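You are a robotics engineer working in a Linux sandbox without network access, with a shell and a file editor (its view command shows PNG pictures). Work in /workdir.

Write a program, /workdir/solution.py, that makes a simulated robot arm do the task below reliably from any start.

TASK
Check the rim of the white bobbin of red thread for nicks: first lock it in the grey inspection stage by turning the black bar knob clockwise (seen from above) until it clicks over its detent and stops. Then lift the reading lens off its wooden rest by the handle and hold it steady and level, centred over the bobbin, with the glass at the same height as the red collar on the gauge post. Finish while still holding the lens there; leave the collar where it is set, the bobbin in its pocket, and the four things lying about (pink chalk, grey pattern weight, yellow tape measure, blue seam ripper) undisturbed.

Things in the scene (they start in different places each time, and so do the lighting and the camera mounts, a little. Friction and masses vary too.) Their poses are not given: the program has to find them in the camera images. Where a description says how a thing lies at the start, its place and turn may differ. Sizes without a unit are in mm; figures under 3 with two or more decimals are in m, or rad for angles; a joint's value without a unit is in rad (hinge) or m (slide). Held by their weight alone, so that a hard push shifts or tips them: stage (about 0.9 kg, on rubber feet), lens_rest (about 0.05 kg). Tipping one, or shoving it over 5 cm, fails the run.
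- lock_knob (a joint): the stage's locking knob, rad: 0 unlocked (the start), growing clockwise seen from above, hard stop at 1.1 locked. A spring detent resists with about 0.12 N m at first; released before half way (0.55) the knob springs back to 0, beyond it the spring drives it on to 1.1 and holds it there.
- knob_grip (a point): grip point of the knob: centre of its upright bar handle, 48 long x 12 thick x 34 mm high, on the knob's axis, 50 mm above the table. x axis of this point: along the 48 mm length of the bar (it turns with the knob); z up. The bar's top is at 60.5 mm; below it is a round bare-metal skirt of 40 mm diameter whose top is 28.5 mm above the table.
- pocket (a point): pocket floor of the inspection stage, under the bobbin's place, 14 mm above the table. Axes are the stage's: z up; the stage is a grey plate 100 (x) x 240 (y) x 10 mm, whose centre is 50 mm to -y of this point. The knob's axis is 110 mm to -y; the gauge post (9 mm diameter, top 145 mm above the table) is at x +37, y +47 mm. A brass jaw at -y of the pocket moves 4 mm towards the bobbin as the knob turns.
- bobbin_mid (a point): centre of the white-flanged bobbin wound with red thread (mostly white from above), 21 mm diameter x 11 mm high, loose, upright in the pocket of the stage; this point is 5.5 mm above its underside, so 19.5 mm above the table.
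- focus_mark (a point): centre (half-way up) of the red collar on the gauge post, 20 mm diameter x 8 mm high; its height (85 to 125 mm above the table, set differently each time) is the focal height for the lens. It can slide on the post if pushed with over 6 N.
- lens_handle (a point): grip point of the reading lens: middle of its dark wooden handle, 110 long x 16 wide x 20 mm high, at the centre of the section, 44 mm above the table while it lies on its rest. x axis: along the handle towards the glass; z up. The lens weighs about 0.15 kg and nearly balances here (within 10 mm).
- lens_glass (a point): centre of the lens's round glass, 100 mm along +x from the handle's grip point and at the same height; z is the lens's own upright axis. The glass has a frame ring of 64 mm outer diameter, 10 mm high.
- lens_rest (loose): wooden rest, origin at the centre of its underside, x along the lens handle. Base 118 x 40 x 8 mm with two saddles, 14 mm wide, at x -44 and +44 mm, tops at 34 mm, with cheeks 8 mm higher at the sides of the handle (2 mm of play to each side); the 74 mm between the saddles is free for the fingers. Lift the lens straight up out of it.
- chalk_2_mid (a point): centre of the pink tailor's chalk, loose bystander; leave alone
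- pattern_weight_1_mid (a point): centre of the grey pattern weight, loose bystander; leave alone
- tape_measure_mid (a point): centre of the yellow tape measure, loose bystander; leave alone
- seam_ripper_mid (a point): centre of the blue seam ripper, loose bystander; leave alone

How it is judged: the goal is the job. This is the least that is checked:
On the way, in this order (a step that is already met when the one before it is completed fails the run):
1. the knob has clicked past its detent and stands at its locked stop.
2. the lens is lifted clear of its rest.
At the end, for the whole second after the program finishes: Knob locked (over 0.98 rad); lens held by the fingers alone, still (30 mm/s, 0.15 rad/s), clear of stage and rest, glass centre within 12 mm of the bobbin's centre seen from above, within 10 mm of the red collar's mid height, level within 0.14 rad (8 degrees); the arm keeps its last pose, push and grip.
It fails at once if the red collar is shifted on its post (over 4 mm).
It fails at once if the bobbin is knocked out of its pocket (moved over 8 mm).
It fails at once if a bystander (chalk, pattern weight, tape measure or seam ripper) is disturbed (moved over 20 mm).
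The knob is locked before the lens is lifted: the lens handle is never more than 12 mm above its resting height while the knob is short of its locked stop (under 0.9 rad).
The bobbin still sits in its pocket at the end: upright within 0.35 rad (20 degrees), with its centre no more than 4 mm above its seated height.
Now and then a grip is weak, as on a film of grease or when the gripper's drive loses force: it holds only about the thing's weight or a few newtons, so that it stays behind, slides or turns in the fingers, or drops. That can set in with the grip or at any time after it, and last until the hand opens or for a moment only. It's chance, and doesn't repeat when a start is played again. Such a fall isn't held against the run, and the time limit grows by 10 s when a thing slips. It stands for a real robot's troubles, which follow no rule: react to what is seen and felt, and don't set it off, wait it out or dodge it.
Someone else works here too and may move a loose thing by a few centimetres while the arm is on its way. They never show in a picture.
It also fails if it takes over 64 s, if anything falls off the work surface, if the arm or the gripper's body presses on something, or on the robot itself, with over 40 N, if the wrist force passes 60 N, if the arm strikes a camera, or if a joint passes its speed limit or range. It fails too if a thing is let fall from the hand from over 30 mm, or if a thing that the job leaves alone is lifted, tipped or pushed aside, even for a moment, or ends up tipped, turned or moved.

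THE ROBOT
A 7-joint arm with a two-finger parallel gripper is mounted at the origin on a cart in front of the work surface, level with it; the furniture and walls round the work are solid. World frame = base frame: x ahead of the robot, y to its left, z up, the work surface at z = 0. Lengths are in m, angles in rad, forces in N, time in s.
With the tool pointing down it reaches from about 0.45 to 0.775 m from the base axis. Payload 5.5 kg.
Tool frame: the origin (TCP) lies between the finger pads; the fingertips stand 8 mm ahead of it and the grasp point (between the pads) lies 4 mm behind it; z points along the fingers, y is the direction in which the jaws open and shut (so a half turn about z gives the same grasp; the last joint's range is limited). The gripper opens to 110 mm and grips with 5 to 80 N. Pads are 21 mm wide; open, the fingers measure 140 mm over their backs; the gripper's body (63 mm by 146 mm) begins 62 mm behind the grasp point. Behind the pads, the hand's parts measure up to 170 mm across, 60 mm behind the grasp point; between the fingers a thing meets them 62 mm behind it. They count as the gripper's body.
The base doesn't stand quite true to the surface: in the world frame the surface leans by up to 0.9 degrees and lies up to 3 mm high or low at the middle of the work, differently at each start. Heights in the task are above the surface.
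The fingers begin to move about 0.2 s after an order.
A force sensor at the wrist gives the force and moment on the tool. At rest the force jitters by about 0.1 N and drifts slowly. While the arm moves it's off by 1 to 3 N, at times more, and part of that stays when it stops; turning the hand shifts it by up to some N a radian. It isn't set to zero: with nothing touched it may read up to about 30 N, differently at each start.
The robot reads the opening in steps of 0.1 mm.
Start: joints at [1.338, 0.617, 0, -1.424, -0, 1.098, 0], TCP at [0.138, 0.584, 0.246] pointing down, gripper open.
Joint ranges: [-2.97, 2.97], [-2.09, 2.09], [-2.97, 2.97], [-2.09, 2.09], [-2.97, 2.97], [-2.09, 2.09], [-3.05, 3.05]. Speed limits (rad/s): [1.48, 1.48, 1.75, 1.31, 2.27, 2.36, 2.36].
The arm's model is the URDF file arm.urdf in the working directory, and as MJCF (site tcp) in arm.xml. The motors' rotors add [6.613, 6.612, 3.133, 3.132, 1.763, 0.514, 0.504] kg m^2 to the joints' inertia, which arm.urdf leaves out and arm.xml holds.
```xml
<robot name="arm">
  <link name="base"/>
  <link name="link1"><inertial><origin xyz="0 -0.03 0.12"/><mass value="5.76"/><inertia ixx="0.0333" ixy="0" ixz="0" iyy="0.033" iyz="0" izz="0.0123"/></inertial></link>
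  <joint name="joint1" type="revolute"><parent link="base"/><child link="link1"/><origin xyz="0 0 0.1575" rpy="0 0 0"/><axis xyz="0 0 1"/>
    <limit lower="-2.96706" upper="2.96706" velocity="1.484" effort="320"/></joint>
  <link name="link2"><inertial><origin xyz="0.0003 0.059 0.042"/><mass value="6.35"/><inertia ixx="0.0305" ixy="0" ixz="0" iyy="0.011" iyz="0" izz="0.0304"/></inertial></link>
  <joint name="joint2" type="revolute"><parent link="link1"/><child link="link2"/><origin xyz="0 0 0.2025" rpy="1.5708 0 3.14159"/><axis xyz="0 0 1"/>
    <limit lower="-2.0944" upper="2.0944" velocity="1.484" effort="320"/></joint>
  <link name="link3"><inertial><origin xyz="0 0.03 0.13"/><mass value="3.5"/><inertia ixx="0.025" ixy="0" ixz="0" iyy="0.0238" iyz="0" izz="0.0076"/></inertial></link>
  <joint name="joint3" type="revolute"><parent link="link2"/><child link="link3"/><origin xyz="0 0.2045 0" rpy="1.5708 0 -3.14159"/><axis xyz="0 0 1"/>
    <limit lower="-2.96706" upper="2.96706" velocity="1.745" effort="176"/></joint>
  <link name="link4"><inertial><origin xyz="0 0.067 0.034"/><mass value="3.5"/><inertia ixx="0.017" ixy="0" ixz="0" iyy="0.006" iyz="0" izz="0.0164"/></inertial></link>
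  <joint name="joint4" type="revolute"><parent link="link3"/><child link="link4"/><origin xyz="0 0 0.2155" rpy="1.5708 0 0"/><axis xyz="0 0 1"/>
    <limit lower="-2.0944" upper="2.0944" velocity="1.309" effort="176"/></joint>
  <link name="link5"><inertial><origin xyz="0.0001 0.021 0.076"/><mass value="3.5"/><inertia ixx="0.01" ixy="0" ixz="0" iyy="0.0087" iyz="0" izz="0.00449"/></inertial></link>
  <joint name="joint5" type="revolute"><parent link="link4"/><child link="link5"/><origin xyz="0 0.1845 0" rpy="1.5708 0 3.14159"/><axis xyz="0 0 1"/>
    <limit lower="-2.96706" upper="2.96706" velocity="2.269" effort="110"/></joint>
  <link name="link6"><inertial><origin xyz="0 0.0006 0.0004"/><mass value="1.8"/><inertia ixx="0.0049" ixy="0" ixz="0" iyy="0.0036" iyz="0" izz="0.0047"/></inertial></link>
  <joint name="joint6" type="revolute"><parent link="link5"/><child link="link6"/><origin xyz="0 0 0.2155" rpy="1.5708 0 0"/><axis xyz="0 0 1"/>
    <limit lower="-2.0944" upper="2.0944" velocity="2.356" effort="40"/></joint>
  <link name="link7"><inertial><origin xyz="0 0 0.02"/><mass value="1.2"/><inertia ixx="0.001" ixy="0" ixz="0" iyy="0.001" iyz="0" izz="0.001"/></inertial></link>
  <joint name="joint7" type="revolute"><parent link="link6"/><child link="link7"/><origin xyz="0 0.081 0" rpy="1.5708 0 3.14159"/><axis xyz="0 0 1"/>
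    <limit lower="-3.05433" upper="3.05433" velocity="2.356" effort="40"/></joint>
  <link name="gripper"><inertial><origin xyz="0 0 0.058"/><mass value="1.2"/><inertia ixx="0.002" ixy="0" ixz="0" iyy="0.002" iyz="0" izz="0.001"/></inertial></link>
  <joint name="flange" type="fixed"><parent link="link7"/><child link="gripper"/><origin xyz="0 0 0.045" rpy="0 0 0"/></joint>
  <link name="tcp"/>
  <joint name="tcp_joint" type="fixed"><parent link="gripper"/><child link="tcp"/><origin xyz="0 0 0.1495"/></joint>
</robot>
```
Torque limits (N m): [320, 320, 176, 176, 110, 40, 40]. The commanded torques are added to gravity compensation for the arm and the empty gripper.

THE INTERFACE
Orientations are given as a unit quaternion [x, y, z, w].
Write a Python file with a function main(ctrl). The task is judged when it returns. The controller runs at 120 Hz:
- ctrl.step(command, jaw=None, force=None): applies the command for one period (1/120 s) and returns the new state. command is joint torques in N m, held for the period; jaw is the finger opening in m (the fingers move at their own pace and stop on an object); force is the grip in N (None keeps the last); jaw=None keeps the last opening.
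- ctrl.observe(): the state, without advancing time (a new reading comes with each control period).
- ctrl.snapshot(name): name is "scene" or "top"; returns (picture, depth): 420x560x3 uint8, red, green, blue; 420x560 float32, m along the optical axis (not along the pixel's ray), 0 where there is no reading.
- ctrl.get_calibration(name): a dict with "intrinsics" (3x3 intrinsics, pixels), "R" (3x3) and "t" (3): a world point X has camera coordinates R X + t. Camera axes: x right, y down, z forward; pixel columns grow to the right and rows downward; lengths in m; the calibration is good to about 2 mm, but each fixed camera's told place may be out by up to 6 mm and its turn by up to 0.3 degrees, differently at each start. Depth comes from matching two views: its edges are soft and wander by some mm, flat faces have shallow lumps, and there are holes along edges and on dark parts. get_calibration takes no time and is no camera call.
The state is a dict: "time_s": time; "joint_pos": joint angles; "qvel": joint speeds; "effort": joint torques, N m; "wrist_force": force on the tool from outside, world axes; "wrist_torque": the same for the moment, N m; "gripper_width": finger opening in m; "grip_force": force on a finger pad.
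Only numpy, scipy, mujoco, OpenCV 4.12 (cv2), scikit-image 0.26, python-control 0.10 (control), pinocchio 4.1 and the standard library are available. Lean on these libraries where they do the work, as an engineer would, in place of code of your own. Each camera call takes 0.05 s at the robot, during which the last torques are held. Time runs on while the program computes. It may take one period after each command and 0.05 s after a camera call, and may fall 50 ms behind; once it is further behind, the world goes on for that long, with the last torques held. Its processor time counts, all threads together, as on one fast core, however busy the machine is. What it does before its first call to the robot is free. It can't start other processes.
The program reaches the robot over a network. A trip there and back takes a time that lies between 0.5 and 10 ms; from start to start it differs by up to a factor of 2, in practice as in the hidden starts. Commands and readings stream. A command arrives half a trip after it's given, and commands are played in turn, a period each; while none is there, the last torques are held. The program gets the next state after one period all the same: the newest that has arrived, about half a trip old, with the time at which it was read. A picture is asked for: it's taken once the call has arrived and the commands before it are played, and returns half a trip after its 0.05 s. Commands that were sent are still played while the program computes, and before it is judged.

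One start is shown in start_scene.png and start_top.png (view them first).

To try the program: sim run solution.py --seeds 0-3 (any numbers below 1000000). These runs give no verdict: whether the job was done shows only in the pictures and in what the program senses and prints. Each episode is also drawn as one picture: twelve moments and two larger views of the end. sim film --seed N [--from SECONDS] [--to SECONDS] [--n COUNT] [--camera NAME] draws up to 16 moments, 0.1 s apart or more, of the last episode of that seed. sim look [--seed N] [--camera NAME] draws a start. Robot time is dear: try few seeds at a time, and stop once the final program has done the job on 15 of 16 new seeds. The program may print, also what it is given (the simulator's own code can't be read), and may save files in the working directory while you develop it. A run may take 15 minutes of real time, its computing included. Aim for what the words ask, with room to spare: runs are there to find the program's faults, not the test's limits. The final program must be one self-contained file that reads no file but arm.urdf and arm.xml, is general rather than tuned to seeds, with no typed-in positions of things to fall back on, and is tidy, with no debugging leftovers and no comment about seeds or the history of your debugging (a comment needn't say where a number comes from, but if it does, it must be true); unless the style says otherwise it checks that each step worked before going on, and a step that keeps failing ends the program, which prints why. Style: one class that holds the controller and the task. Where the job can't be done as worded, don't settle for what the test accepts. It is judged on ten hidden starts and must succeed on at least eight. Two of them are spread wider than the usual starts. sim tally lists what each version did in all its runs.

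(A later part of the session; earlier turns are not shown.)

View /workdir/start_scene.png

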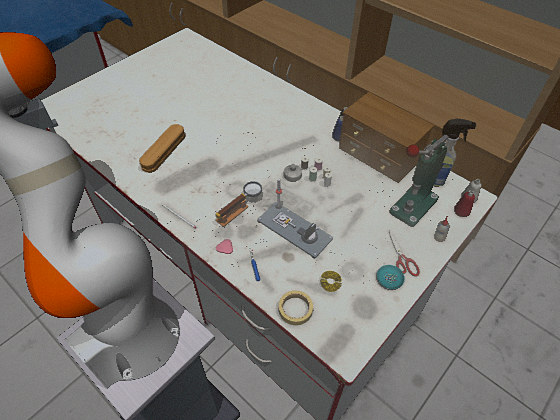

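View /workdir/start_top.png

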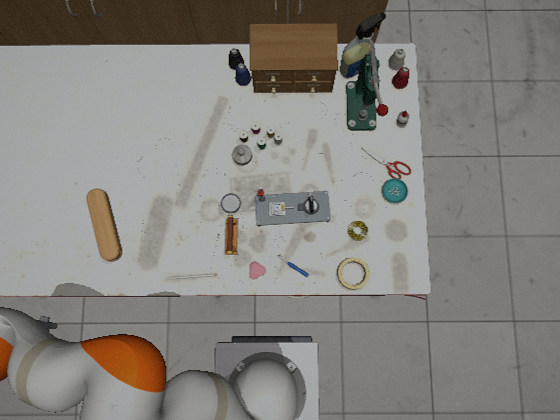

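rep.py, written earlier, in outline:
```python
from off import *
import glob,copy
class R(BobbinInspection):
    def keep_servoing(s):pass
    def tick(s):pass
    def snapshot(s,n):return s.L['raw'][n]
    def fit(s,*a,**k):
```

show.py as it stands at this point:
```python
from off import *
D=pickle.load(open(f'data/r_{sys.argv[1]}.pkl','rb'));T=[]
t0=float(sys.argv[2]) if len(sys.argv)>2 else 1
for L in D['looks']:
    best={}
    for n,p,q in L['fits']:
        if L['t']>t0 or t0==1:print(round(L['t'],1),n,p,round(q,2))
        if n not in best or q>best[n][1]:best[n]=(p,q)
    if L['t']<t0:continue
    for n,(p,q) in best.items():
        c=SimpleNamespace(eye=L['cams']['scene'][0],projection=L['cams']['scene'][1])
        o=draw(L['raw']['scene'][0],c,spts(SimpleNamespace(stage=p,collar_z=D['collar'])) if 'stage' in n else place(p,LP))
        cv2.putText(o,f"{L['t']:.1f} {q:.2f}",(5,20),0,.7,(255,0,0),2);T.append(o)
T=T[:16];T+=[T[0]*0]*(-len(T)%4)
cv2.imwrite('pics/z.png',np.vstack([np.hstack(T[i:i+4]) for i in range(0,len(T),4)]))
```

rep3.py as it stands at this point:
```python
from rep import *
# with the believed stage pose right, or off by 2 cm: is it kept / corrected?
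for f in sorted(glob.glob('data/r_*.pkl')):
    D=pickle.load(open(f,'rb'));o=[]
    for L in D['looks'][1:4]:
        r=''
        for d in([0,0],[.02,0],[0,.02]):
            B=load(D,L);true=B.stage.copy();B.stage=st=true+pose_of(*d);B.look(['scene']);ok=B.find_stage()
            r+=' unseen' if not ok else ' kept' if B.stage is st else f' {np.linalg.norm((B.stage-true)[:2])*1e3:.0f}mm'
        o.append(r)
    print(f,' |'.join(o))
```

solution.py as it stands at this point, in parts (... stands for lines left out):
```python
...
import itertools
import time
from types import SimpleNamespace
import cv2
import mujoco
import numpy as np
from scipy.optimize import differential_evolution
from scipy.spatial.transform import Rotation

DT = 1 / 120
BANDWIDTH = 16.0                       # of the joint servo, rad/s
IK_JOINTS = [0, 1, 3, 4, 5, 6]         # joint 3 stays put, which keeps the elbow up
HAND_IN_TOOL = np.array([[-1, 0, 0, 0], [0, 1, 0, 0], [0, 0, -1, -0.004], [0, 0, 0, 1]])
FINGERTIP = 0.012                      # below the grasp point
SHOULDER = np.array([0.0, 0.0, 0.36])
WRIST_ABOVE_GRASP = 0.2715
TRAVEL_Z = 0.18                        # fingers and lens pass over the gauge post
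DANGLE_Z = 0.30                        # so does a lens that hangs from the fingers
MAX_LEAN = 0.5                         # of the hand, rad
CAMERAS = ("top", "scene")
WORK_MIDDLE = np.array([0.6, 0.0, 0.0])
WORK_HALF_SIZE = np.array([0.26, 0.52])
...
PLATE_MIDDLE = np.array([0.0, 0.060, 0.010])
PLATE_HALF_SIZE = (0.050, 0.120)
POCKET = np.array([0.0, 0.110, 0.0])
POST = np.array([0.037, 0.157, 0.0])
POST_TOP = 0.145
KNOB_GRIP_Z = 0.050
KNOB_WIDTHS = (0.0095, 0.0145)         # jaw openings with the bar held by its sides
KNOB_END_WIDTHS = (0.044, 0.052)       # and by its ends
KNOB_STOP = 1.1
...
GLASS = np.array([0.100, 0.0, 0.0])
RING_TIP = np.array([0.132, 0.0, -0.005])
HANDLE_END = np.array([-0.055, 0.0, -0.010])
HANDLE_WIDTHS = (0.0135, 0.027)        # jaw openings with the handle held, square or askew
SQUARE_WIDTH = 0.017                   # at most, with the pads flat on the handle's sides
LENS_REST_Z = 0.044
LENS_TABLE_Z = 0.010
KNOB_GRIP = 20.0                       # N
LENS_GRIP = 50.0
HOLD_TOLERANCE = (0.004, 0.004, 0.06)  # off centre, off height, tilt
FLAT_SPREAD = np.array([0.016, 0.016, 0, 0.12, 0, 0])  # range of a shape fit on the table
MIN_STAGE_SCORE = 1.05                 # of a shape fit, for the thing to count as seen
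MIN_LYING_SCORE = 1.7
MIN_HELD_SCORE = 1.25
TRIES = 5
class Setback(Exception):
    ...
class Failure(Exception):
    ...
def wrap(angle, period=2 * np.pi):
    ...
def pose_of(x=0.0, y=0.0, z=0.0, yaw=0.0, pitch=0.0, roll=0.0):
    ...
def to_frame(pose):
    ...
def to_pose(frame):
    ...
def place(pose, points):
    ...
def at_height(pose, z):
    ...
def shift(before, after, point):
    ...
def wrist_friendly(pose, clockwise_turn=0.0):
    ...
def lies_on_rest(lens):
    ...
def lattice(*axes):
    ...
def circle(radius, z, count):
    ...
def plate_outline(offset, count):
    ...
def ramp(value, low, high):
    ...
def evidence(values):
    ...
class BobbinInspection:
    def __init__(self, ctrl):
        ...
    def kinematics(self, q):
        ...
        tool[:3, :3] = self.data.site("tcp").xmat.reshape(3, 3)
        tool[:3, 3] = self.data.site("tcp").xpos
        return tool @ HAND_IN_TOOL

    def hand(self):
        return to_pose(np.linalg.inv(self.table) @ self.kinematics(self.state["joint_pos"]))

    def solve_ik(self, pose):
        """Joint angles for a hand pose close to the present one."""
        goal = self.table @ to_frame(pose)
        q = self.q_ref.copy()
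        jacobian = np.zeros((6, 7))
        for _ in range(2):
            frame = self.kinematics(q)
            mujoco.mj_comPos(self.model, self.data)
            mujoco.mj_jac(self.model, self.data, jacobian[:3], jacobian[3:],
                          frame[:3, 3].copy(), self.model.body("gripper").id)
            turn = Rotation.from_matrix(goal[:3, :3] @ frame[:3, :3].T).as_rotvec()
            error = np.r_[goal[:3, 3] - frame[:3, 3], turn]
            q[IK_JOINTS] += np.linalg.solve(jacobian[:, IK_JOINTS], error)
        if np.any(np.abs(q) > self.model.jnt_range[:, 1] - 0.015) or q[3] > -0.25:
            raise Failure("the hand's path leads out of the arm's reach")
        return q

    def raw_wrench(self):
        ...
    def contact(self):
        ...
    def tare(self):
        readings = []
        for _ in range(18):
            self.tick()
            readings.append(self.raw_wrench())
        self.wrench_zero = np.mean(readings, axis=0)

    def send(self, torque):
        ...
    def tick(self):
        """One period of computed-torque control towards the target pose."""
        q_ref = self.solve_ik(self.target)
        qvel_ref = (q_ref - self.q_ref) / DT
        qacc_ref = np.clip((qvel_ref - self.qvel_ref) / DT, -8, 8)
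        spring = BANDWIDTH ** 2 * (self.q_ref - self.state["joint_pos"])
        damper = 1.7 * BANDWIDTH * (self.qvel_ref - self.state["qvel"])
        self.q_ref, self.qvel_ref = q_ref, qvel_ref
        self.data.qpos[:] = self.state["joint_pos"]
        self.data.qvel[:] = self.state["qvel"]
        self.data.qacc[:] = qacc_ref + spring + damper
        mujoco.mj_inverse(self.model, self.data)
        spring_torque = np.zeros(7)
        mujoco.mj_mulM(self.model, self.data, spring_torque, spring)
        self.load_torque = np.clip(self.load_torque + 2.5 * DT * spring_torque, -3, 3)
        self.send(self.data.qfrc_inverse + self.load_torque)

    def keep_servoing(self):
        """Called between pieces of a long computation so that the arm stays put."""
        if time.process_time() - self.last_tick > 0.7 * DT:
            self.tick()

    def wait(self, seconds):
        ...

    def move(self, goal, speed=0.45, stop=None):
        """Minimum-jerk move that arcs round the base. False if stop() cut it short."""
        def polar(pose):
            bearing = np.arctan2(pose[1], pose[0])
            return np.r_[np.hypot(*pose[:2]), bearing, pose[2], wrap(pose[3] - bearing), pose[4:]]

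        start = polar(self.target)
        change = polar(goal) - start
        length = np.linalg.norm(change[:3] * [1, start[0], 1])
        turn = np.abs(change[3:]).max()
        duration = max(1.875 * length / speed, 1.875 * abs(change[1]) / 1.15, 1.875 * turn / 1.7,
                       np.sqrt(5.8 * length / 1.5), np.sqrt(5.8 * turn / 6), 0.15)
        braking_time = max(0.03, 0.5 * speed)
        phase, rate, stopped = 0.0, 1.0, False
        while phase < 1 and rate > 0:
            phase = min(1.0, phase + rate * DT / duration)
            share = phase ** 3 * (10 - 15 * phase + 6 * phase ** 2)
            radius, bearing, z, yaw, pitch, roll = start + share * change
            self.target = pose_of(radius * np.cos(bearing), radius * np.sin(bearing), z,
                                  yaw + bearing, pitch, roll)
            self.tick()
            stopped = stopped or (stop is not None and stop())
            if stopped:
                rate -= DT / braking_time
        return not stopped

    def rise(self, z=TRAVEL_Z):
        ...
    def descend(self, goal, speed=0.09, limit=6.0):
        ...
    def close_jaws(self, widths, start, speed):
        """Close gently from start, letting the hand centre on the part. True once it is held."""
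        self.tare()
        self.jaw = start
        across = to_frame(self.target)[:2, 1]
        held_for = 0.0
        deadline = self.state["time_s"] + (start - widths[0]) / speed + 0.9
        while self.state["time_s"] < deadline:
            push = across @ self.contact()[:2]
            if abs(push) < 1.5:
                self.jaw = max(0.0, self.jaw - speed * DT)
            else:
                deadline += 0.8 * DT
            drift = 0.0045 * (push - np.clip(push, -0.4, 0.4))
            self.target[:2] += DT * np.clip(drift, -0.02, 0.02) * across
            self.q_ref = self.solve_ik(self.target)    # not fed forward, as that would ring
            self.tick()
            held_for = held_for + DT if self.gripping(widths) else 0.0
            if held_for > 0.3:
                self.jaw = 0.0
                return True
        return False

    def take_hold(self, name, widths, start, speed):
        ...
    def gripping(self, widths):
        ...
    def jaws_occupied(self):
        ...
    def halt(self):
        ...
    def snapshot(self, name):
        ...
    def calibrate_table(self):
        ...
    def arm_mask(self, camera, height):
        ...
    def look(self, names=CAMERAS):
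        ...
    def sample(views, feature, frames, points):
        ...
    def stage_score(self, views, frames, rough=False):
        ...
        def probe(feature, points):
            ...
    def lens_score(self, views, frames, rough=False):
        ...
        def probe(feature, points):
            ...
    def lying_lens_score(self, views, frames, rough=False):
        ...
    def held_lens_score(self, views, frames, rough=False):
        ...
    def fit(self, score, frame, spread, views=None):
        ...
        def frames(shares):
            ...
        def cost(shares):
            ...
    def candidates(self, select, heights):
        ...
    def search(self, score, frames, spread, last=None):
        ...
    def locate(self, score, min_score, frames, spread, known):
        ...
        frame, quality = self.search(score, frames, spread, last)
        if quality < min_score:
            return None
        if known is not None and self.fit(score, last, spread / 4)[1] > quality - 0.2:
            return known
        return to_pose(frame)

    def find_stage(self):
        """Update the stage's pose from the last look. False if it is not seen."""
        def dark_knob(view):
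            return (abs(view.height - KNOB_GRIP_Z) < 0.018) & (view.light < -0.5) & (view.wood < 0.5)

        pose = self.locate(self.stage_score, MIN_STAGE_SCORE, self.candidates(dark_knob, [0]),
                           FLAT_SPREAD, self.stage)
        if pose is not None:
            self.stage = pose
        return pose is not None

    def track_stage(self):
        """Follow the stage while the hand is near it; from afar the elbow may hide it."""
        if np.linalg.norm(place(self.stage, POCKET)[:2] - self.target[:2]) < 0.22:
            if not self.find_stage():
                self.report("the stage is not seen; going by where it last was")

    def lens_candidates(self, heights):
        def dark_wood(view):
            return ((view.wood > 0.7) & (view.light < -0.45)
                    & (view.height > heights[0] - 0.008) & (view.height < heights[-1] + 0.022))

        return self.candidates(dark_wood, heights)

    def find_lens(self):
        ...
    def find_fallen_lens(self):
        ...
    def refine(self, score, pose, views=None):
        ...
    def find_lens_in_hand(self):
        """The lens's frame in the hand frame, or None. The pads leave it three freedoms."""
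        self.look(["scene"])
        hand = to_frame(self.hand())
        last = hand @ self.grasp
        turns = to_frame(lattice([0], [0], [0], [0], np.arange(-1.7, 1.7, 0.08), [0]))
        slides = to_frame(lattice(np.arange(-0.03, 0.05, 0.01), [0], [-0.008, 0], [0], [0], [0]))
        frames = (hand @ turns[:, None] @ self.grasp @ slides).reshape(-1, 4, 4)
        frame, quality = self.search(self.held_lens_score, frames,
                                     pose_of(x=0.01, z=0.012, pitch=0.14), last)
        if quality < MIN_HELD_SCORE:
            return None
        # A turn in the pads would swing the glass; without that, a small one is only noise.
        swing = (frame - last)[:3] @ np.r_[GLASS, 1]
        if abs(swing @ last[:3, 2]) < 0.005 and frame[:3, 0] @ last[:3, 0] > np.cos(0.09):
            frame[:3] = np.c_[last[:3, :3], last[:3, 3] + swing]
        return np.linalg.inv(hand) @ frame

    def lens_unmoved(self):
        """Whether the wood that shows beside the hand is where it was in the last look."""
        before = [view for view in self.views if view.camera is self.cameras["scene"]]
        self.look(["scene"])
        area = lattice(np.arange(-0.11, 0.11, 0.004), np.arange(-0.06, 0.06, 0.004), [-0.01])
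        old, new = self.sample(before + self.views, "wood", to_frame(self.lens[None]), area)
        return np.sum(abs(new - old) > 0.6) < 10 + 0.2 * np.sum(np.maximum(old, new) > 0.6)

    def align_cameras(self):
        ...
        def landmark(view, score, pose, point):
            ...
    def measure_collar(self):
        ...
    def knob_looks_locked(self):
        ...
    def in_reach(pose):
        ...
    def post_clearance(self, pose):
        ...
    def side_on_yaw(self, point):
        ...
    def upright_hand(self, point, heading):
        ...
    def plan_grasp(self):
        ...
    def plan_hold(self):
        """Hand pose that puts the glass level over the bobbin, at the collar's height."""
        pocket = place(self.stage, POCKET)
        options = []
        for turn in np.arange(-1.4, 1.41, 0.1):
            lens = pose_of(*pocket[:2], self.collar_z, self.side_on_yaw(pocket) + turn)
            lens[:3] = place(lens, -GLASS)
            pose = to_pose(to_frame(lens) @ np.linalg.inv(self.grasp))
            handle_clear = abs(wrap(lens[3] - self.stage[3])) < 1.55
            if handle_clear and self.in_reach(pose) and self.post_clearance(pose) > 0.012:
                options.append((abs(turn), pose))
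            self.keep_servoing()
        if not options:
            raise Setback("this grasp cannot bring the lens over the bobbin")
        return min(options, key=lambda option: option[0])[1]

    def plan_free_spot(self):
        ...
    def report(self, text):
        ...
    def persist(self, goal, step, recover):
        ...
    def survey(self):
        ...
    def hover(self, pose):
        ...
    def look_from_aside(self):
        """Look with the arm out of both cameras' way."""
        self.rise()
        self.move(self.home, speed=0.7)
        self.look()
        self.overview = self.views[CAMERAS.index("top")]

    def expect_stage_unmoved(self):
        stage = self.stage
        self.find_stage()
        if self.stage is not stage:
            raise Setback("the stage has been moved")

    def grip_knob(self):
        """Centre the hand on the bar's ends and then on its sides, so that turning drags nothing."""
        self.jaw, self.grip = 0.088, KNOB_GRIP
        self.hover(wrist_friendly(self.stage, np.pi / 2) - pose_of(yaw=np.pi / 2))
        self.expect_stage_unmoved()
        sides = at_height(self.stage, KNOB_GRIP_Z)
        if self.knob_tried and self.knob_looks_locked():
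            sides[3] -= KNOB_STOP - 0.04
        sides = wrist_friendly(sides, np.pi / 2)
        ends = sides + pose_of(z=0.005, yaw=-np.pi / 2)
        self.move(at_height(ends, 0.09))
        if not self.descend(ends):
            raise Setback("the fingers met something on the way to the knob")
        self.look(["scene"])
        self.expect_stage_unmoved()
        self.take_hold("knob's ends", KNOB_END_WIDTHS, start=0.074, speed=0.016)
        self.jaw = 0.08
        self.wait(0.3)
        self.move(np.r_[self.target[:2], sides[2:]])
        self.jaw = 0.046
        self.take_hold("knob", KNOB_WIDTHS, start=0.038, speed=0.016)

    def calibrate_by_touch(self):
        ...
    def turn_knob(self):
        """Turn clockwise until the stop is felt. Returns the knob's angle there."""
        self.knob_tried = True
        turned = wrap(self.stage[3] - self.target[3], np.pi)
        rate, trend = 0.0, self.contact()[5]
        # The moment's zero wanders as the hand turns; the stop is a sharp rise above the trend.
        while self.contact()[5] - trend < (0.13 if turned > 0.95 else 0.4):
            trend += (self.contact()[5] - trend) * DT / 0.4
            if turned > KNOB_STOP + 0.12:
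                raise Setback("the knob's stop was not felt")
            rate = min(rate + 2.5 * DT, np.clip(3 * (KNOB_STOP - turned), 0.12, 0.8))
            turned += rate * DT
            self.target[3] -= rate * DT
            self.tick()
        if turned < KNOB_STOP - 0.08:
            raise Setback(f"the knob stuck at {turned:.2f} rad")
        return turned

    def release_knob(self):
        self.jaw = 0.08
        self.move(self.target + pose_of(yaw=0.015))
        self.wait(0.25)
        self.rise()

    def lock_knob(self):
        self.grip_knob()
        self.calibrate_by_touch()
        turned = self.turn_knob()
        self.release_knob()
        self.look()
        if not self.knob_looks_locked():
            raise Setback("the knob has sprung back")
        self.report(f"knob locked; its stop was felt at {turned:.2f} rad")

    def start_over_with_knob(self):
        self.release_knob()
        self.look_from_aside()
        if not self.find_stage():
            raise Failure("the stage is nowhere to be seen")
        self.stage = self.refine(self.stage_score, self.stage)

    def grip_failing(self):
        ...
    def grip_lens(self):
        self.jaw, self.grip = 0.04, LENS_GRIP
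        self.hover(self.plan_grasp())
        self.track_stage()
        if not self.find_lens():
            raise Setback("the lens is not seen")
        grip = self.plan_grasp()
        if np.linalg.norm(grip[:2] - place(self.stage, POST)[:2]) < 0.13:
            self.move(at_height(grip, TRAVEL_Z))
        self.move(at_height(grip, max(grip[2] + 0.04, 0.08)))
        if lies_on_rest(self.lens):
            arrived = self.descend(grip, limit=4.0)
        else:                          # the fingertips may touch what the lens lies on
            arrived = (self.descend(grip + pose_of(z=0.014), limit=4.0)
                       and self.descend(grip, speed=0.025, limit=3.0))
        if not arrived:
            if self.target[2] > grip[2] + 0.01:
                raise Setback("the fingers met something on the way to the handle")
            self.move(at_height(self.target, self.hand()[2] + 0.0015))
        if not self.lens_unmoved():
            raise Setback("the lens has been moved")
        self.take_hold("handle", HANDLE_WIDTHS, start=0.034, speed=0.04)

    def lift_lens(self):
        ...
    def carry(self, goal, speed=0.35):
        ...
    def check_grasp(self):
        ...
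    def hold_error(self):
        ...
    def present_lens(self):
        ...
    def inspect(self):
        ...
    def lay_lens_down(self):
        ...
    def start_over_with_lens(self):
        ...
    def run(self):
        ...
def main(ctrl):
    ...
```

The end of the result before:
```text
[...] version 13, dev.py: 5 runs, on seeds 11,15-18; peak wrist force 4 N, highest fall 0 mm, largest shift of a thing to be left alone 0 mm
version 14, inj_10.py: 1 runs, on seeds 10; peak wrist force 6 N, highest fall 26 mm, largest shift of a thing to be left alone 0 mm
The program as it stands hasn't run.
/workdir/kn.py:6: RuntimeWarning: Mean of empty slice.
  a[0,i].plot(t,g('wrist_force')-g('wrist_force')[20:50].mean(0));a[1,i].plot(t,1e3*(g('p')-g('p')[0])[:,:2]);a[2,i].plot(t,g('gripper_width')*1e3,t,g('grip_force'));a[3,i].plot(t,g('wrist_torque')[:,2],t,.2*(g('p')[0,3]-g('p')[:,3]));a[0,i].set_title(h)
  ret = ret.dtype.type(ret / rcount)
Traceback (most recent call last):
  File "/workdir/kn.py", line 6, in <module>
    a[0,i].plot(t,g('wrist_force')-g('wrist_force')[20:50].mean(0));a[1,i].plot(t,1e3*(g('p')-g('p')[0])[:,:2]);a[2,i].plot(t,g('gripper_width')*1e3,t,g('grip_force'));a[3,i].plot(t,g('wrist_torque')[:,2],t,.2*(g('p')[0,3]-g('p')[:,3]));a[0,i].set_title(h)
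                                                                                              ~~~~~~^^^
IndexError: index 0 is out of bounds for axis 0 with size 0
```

```bash
cd /workdir; python3 - <<'E'
s=open('solution.py').read()
def rep(a,b):
    global s
    assert a in s,a
    s=s.replace(a,b)
def between(a,b,new):
    global s
    i=s.index(a);j=s.index(b,i);s=s[:i]+new+s[j:]
rep('''    def solve_ik(self, pose):
        """Joint angles for a hand pose close to the present one."""''','''    def solve_ik(self, pose, near):
        """Joint angles for a hand pose, starting from angles near it."""''')
rep("q = self.q_ref.copy()","q = near.copy()")
rep("self.solve_ik(self.target)","self.solve_ik(self.target, self.q_ref)")
rep("IK_JOINTS = [","JOINT_SPEEDS = 0.75 * np.array([1.48, 1.48, 1.75, 1.31, 2.27, 2.36, 2.36])\nIK_JOINTS = [")
between("        start = polar(self.target)","            self.tick()\n            stopped",'''        def pose_at(phase):
            share = phase ** 3 * (10 - 15 * phase + 6 * phase ** 2)
            radius, bearing, z, yaw, pitch, roll = start + share * change
            return pose_of(radius * np.cos(bearing), radius * np.sin(bearing), z,
                           yaw + bearing, pitch, roll)

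        start = polar(self.target)
        change = polar(goal) - start
        path = [self.q_ref]
        for phase in np.linspace(0, 1, 13)[1:]:
            path.append(self.solve_ik(pose_at(phase), path[-1]))
        joint_steps = abs(np.diff(path, axis=0))
        length = np.linalg.norm(change[:3] * [1, start[0], 1])
        duration = max(1.875 * length / speed, np.sqrt(5.8 * length / 1.5), 0.15,
                       len(joint_steps) * np.max(joint_steps / JOINT_SPEEDS),
                       np.sqrt(5.8 * joint_steps.sum(axis=0).max() / 6))
        braking_time = max(0.03, 0.7 * speed)
        phase, rate, stopped = 0.0, 1.0, False
        while phase < 1 and rate > 0:
            phase = min(1.0, phase + rate * DT / duration)
            self.target = pose_at(phase)
''')
between("    def expect_stage_unmoved","    def grip_knob","")
rep('''        self.look(["scene"])
        self.expect_stage_unmoved()
''',"")
rep('''        self.expect_stage_unmoved()
''','''        seen = self.locate_stage()
        if seen is not None and np.linalg.norm(seen[:2] - self.stage[:2]) > 0.012:
            raise Setback("the stage has been moved")
''')
between("    def find_stage","    def lens_candidates",'''    def locate_stage(self):
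        def dark_knob(view):
            return (abs(view.height - KNOB_GRIP_Z) < 0.018) & (view.light < -0.5) & (view.wood < 0.5)

        return self.locate(self.stage_score, MIN_STAGE_SCORE, self.candidates(dark_knob, [0]),
                           FLAT_SPREAD, self.stage)

    def find_stage(self):
        """Update the stage's pose from the last look. False if it is not seen."""
        pose = self.locate_stage()
        if pose is not None:
            self.stage = pose
        return pose is not None

    def track_stage(self):
        """Follow the stage while the lens is over it; from elsewhere the arm may hide it."""
        glass = place(to_pose(to_frame(self.target) @ self.grasp), GLASS)
        if np.linalg.norm((place(self.stage, POCKET) - glass)[:2]) < 0.05 and not self.find_stage():
            self.report("the stage is not seen; going by where it last was")

''')
rep('''        self.hover(self.plan_grasp())
        self.track_stage()
''','''        self.hover(self.plan_grasp())
''')
rep('''        self.release_knob()
        self.look()
        if not self.knob_looks_locked():
            raise Setback("the knob has sprung back")
''','''        self.release_knob()
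''')
rep('''        return turned
''','''        if not self.gripping(KNOB_WIDTHS):
            raise Setback("the knob has turned in the fingers")
        return turned
''')
rep('''            if handle_clear and self.in_reach(pose) and self.post_clearance(pose) > 0.012:''','''            wrist_free = abs(wrap(pose[3] - np.arctan2(pose[1], pose[0]))) < 2.8
            if handle_clear and wrist_free and self.in_reach(pose) and self.post_clearance(pose) > 0.012:''')
open('solution.py','w').write(s)
E
cat > rep5.py <<'E'
from rep import *
for f in sorted(glob.glob('data/r_*.pkl')):
    D=pickle.load(open(f,'rb'));o=[]
    for A,L in zip(D['looks'],D['looks'][1:]):
        if L['fits'] or L['t']<12:continue
        B=load(D,A);B.look(['scene']);v=B.views;B=load(D,L);B.look(['scene'])
        area = lattice(np.arange(-0.11, 0.11, 0.004), np.arange(-0.06, 0.06, 0.004), [-0.01])
        new=B.sample(B.views,'wood',to_frame(B.lens[None]),area)
        for d in([0,0,0],[.02,0,0],[-.02,0,0],[0,.02,0]):
            old=B.sample(v,'wood',to_frame(B.lens[None]),area+d);o.append(f"{np.sum(abs(new-old)>.6)}/{10+.2*np.sum(np.maximum(old,new)>.6):.0f}")
        o.append('|')
    print(f,*o)
E
OMP_NUM_THREADS=1 python3 rep5.py
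cat solution.py tail.py > dev.py; sim run dev.py --seeds 11; sim run dev.py --seeds 19-26 | grep -v drawn
```

```text
data/r_019646.pkl
data/r_12a4d8.pkl 0/44 62/57 60/45 154/63 |
data/r_148207.pkl
data/r_206ffe.pkl 0/53 58/64 57/53 195/70 |
data/r_4a45e1.pkl 5/48 51/60 66/48 171/70 |
data/r_4aa884.pkl 2/83 110/94 116/96 350/118 | 0/45 60/57 60/45 152/60 |
data/r_51c34a.pkl 59/81 102/86 138/89 305/107 | 7/46 54/58 53/47 151/57 | 0/125 116/150 146/125 65/125 | 10/20 44/23 45/27 62/26 |
data/r_572cff.pkl
data/r_72c6fc.pkl 3/59 113/77 141/70 169/83 |
data/r_8d3a33.pkl 2/46 60/59 64/47 168/67 |
data/r_8e4d86.pkl 4/60 116/79 136/70 181/84 |
data/r_91b126.pkl 0/48 56/61 58/48 150/62 |
data/r_cebb43.pkl 31/75 80/73 84/86 130/83 | 3/52 69/66 67/52 198/76 |
data/r_d22010.pkl 5/89 82/92 115/102 342/120 | 1/55 65/68 64/55 198/74 |
data/r_d73a4d.pkl 2/31 54/42 99/44 119/52 | 2/34 58/43 102/47 119/54 | 3/21 62/26 38/28 89/31 |
data/r_e908c0.pkl 0/38 60/49 63/43 162/59 | 7/20 38/20 44/20 47/23 |
data/r_f515df.pkl 88/96 192/106 152/102 262/113 | 0/49 59/61 59/50 171/66 |
seed 11: ran (28.03 s, 0.09 s of it while the program computed)
  peaks (forces smoothed over 0.04 s; joint_speed as a share of its limit): {'wrist_N': 5.01, 'joint_speed': 0.77}
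  printed:
      0.7 s  stage and lens found; the collar is at 86 mm
     12.8 s  knob gripped; cameras corrected by 8.9 mm
     16.2 s  knob locked; its stop was felt at 1.11 rad
     21.7 s  lens lifted
     26.6 s  holding the lens: 0.6 mm off centre, 0.1 mm off height, tilt 0.000 rad
    log 572cff
seed 11 drawn, picture: /workdir/pics/film_32_11.png
1 run
seed 19: ran (28.39 s, 0.13 s of it while the program computed)
  peaks (forces smoothed over 0.04 s; joint_speed as a share of its limit): {'wrist_N': 4.41, 'joint_speed': 0.76}
  printed:
      0.7 s  stage and lens found; the collar is at 92 mm
     12.6 s  knob gripped; cameras corrected by 6.2 mm
     16.0 s  knob locked; its stop was felt at 1.11 rad
     21.7 s  lens lifted
     27.0 s  holding the lens: 0.7 mm off centre, 0.6 mm off height, tilt 0.000 rad
    log 30a029
seed 20: ran (29.33 s, 0.17 s of it while the program computed)
  peaks (forces smoothed over 0.04 s; joint_speed as a share of its limit): {'wrist_N': 3.63, 'joint_speed': 0.77}
  printed:
      0.8 s  stage and lens found; the collar is at 99 mm
     12.7 s  knob gripped; cameras corrected by 6.5 mm
     16.0 s  knob locked; its stop was felt at 1.10 rad
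     22.0 s  lens lifted
     27.9 s  holding the lens: 0.3 mm off centre, 0.6 mm off height, tilt 0.000 rad
    log bc5a5f
seed 21: ran (28.27 s, 0.09 s of it while the program computed)
  peaks (forces smoothed over 0.04 s; joint_speed as a share of its limit): {'wrist_N': 4.31, 'joint_speed': 0.76}
  printed:
      0.7 s  stage and lens found; the collar is at 114 mm
     12.9 s  knob gripped; cameras corrected by 9.9 mm
     16.2 s  knob locked; its stop was felt at 1.11 rad
     21.8 s  lens lifted
     26.9 s  holding the lens: 0.2 mm off centre, 0.6 mm off height, tilt 0.000 rad
    log f7a7d5
seed 22: ran (27.56 s, 0.09 s of it while the program computed)
  peaks (forces smoothed over 0.04 s; joint_speed as a share of its limit): {'wrist_N': 3.65, 'joint_speed': 0.77}
  printed:
      0.7 s  stage and lens found; the collar is at 91 mm
     12.5 s  knob gripped; cameras corrected by 5.3 mm
     15.8 s  knob locked; its stop was felt at 1.10 rad
     21.4 s  lens lifted
     26.2 s  holding the lens: 0.4 mm off centre, 0.4 mm off height, tilt 0.000 rad
    log 537409
seed 23: ran (29.05 s, 0.16 s of it while the program computed)
  peaks (forces smoothed over 0.04 s; joint_speed as a share of its limit): {'wrist_N': 4.22, 'joint_speed': 0.76}
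  printed:
      0.8 s  stage and lens found; the collar is at 114 mm
     11.5 s  knob gripped; cameras corrected by 0.3 mm
     14.8 s  knob locked; its stop was felt at 1.10 rad
     20.1 s  no firm grip on the handle; opening again
     22.5 s  lens lifted
     27.6 s  holding the lens: 1.4 mm off centre, 0.3 mm off height, tilt 0.000 rad
    log 8b3388
seed 24: ran (28.92 s, 0.1 s of it while the program computed)
  peaks (forces smoothed over 0.04 s; joint_speed as a share of its limit): {'wrist_N': 5.75, 'joint_speed': 0.76}
  printed:
      0.8 s  stage and lens found; the collar is at 98 mm
     12.9 s  knob gripped; cameras corrected by 6.1 mm
     16.2 s  knob locked; its stop was felt at 1.11 rad
     22.1 s  lens lifted
     27.5 s  holding the lens: 1.0 mm off centre, 1.1 mm off height, tilt 0.000 rad
    log eece85
seed 25: ran (31.15 s, 0.14 s of it while the program computed)
  peaks (forces smoothed over 0.04 s; joint_speed as a share of its limit): {'wrist_N': 3.65, 'joint_speed': 0.76}
  printed:
      0.8 s  stage and lens found; the collar is at 111 mm
     12.4 s  knob gripped; cameras corrected by 8.6 mm
     15.8 s  knob locked; its stop was felt at 1.11 rad
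     22.2 s  lens lifted
     29.8 s  holding the lens: 0.1 mm off centre, 0.5 mm off height, tilt 0.000 rad
    log 5eae9e
seed 26: ran (27.77 s, 0.13 s of it while the program computed)
  peaks (forces smoothed over 0.04 s; joint_speed as a share of its limit): {'wrist_N': 4.02, 'joint_speed': 0.77}
  printed:
      0.7 s  stage and lens found; the collar is at 86 mm
     12.5 s  knob gripped; cameras corrected by 10.1 mm
     15.8 s  knob locked; its stop was felt at 1.11 rad
     21.0 s  lens lifted
     26.3 s  holding the lens: 0.6 mm off centre, 1.2 mm off height, tilt 0.000 rad
    log 6c1dd8
8 run
```

```bash
cd /workdir; sed -i 's/< 10 + 0.2 \* np.sum/< 12 + 0.12 * np.sum/; s/start=0.074/start=0.08/; s/start=0.038/start=0.042/; s/self.jaw = 0.08$/self.jaw = 0.086/' solution.py
cat > piv.sh <<'E'
(cat solution.py tail.py; cat <<F
_pg=Dev.plan_grasp;_ll=Dev.lift_lens;_lk=Dev.lock_knob
def pg(s):
    return _pg(s)+(pose_of(pitch=$2) if s.inj is None else 0)
def ll(s):
    _ll(s)
    if s.inj is None:
        s.inj=1;s.rise(.2);s.grasp=np.eye(4)
def lk(s):
    if not hasattr(s,'mv'): s.mv=1;s.lens+=pose_of(.025,-.03,0,.15);s.stage+=pose_of($3,$3)
    _lk(s)
Dev.plan_grasp=pg;Dev.lift_lens=ll;Dev.lock_knob=lk
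F
) > inj_$1.py; sim run inj_$1.py --seeds $1
E
bash piv.sh 0 -0.3 0.022; bash piv.sh 1 -0.9 0; sim tally | tail -4; python3 show.py 338e7e 30 | grep held; python3 show.py 66eb4e 22 | grep held
```

View /workdir/pics/z.png

```text
seed 0: ran (38.64 s, 0.18 s of it while the program computed)
  peaks (forces smoothed over 0.04 s; joint_speed as a share of its limit): {'wrist_N': 5.61, 'joint_speed': 0.76}
  printed:
      0.8 s  stage and lens found; the collar is at 93 mm
      3.6 s  the stage has been moved
     18.8 s  knob gripped; cameras corrected by 4.7 mm
     22.2 s  knob locked; its stop was felt at 1.11 rad
     29.1 s  lens lifted
     37.2 s  holding the lens: 1.0 mm off centre, 2.4 mm off height, tilt 0.000 rad
    log 338e7e
seed 0 drawn, picture: /workdir/pics/film_41_0.png
1 run
seed 1: ran (52.39 s, 0.19 s of it while the program computed)
  peaks (forces smoothed over 0.04 s; joint_speed as a share of its limit): {'wrist_N': 5.66, 'joint_speed': 0.79}
  printed:
      0.7 s  stage and lens found; the collar is at 111 mm
     12.8 s  knob gripped; cameras corrected by 5.5 mm
     16.1 s  knob locked; its stop was felt at 1.10 rad
     24.7 s  lens lifted
     27.7 s  the lens has slipped too far in the fingers
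     44.1 s  no firm grip on the handle; opening again
     46.6 s  lens lifted
     50.9 s  holding the lens: 0.6 mm off centre, 0.9 mm off height, tilt 0.000 rad
    log 66eb4e
seed 1 drawn, picture: /workdir/pics/film_42_1.png
1 run
version 15, dev.py: 9 runs, on seeds 11,19-26; peak wrist force 6 N, highest fall 0 mm, largest shift of a thing to be left alone 0 mm
version 16, inj_0.py: 1 runs, on seeds 0; peak wrist force 6 N, highest fall 0 mm, largest shift of a thing to be left alone 0 mm
version 17, inj_1.py: 1 runs, on seeds 1; peak wrist force 6 N, highest fall 1 mm, largest shift of a thing to be left alone 0 mm
The program as it stands hasn't run.
31.6 held_lens_score [ 0.5789 -0.1192  0.1681 -0.9206  0.1401  0.    ] 0.77
31.6 held_lens_score [ 0.58   -0.1206  0.1792 -0.9206  0.293   0.    ] 1.7
31.6 held_lens_score [ 0.58   -0.1207  0.1792 -0.9206  0.2923  0.    ] 1.7
34.9 held_lens_score [ 0.4736  0.3596  0.2147 -0.6218  0.0267 -0.0001] 1.74
34.9 held_lens_score [ 0.4739  0.3594  0.2154 -0.6218  0.0328 -0.0001] 1.74
34.9 held_lens_score [ 0.4738  0.3594  0.2148 -0.6218  0.0265 -0.0001] 1.74
36.7 held_lens_score [ 0.4774  0.357   0.0963 -0.6215  0.0393  0.0003] 1.79
36.7 held_lens_score [ 0.4774  0.357   0.0958 -0.6215  0.0351  0.0003] 1.79
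36.7 held_lens_score [ 0.4774  0.357   0.0958 -0.6215  0.0351  0.0003] 1.79
37.0 held_lens_score [ 0.4769  0.3573  0.0957 -0.6215  0.047   0.0001] 1.73
37.0 held_lens_score [ 0.4769  0.3573  0.0954 -0.6215  0.0429  0.0001] 1.73
37.0 held_lens_score [ 0.4767  0.3574  0.0958 -0.6215  0.0471  0.0001] 1.73
27.6 held_lens_score [ 0.5338  0.362   0.192  -0.579  -0.0036 -0.0001] 0.22
27.6 held_lens_score [ 0.5437  0.3555  0.1789 -0.5792  0.925  -0.0002] 1.54
27.6 held_lens_score [ 0.5437  0.3555  0.1789 -0.5792  0.925  -0.0002] 1.54
47.7 held_lens_score [ 0.5184  0.2381  0.1759 -0.6216  0.0187 -0.0007] 2.11
47.7 held_lens_score [ 0.5183  0.2382  0.1758 -0.6216  0.0147 -0.0007] 2.11
47.7 held_lens_score [ 0.5184  0.2381  0.1759 -0.6216  0.018  -0.0007] 2.11
49.2 held_lens_score [ 0.5099  0.0572  0.1754 -0.8411  0.0121  0.0005] 2.1
49.2 held_lens_score [ 0.5099  0.0573  0.1757 -0.8411  0.0156  0.0005] 2.1
49.2 held_lens_score [ 0.51    0.0572  0.1757 -0.8411  0.0134  0.0005] 2.1
50.3 held_lens_score [ 0.5093  0.0578  0.1125 -0.8416  0.029   0.0003] 2.05
50.3 held_lens_score [ 0.5093  0.0577  0.1125 -0.8416  0.0313  0.0003] 2.06
50.3 held_lens_score [ 0.5093  0.0577  0.1125 -0.8416  0.0313  0.0003] 2.06
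50.7 held_lens_score [ 0.5095  0.0574  0.1151 -0.8416  0.0544  0.0001] 2.13
50.7 held_lens_score [ 0.5096  0.0574  0.1125 -0.8416  0.0258  0.0001] 2.08
50.7 held_lens_score [ 0.5095  0.0574  0.1151 -0.8416  0.0545  0.0001] 2.13
```

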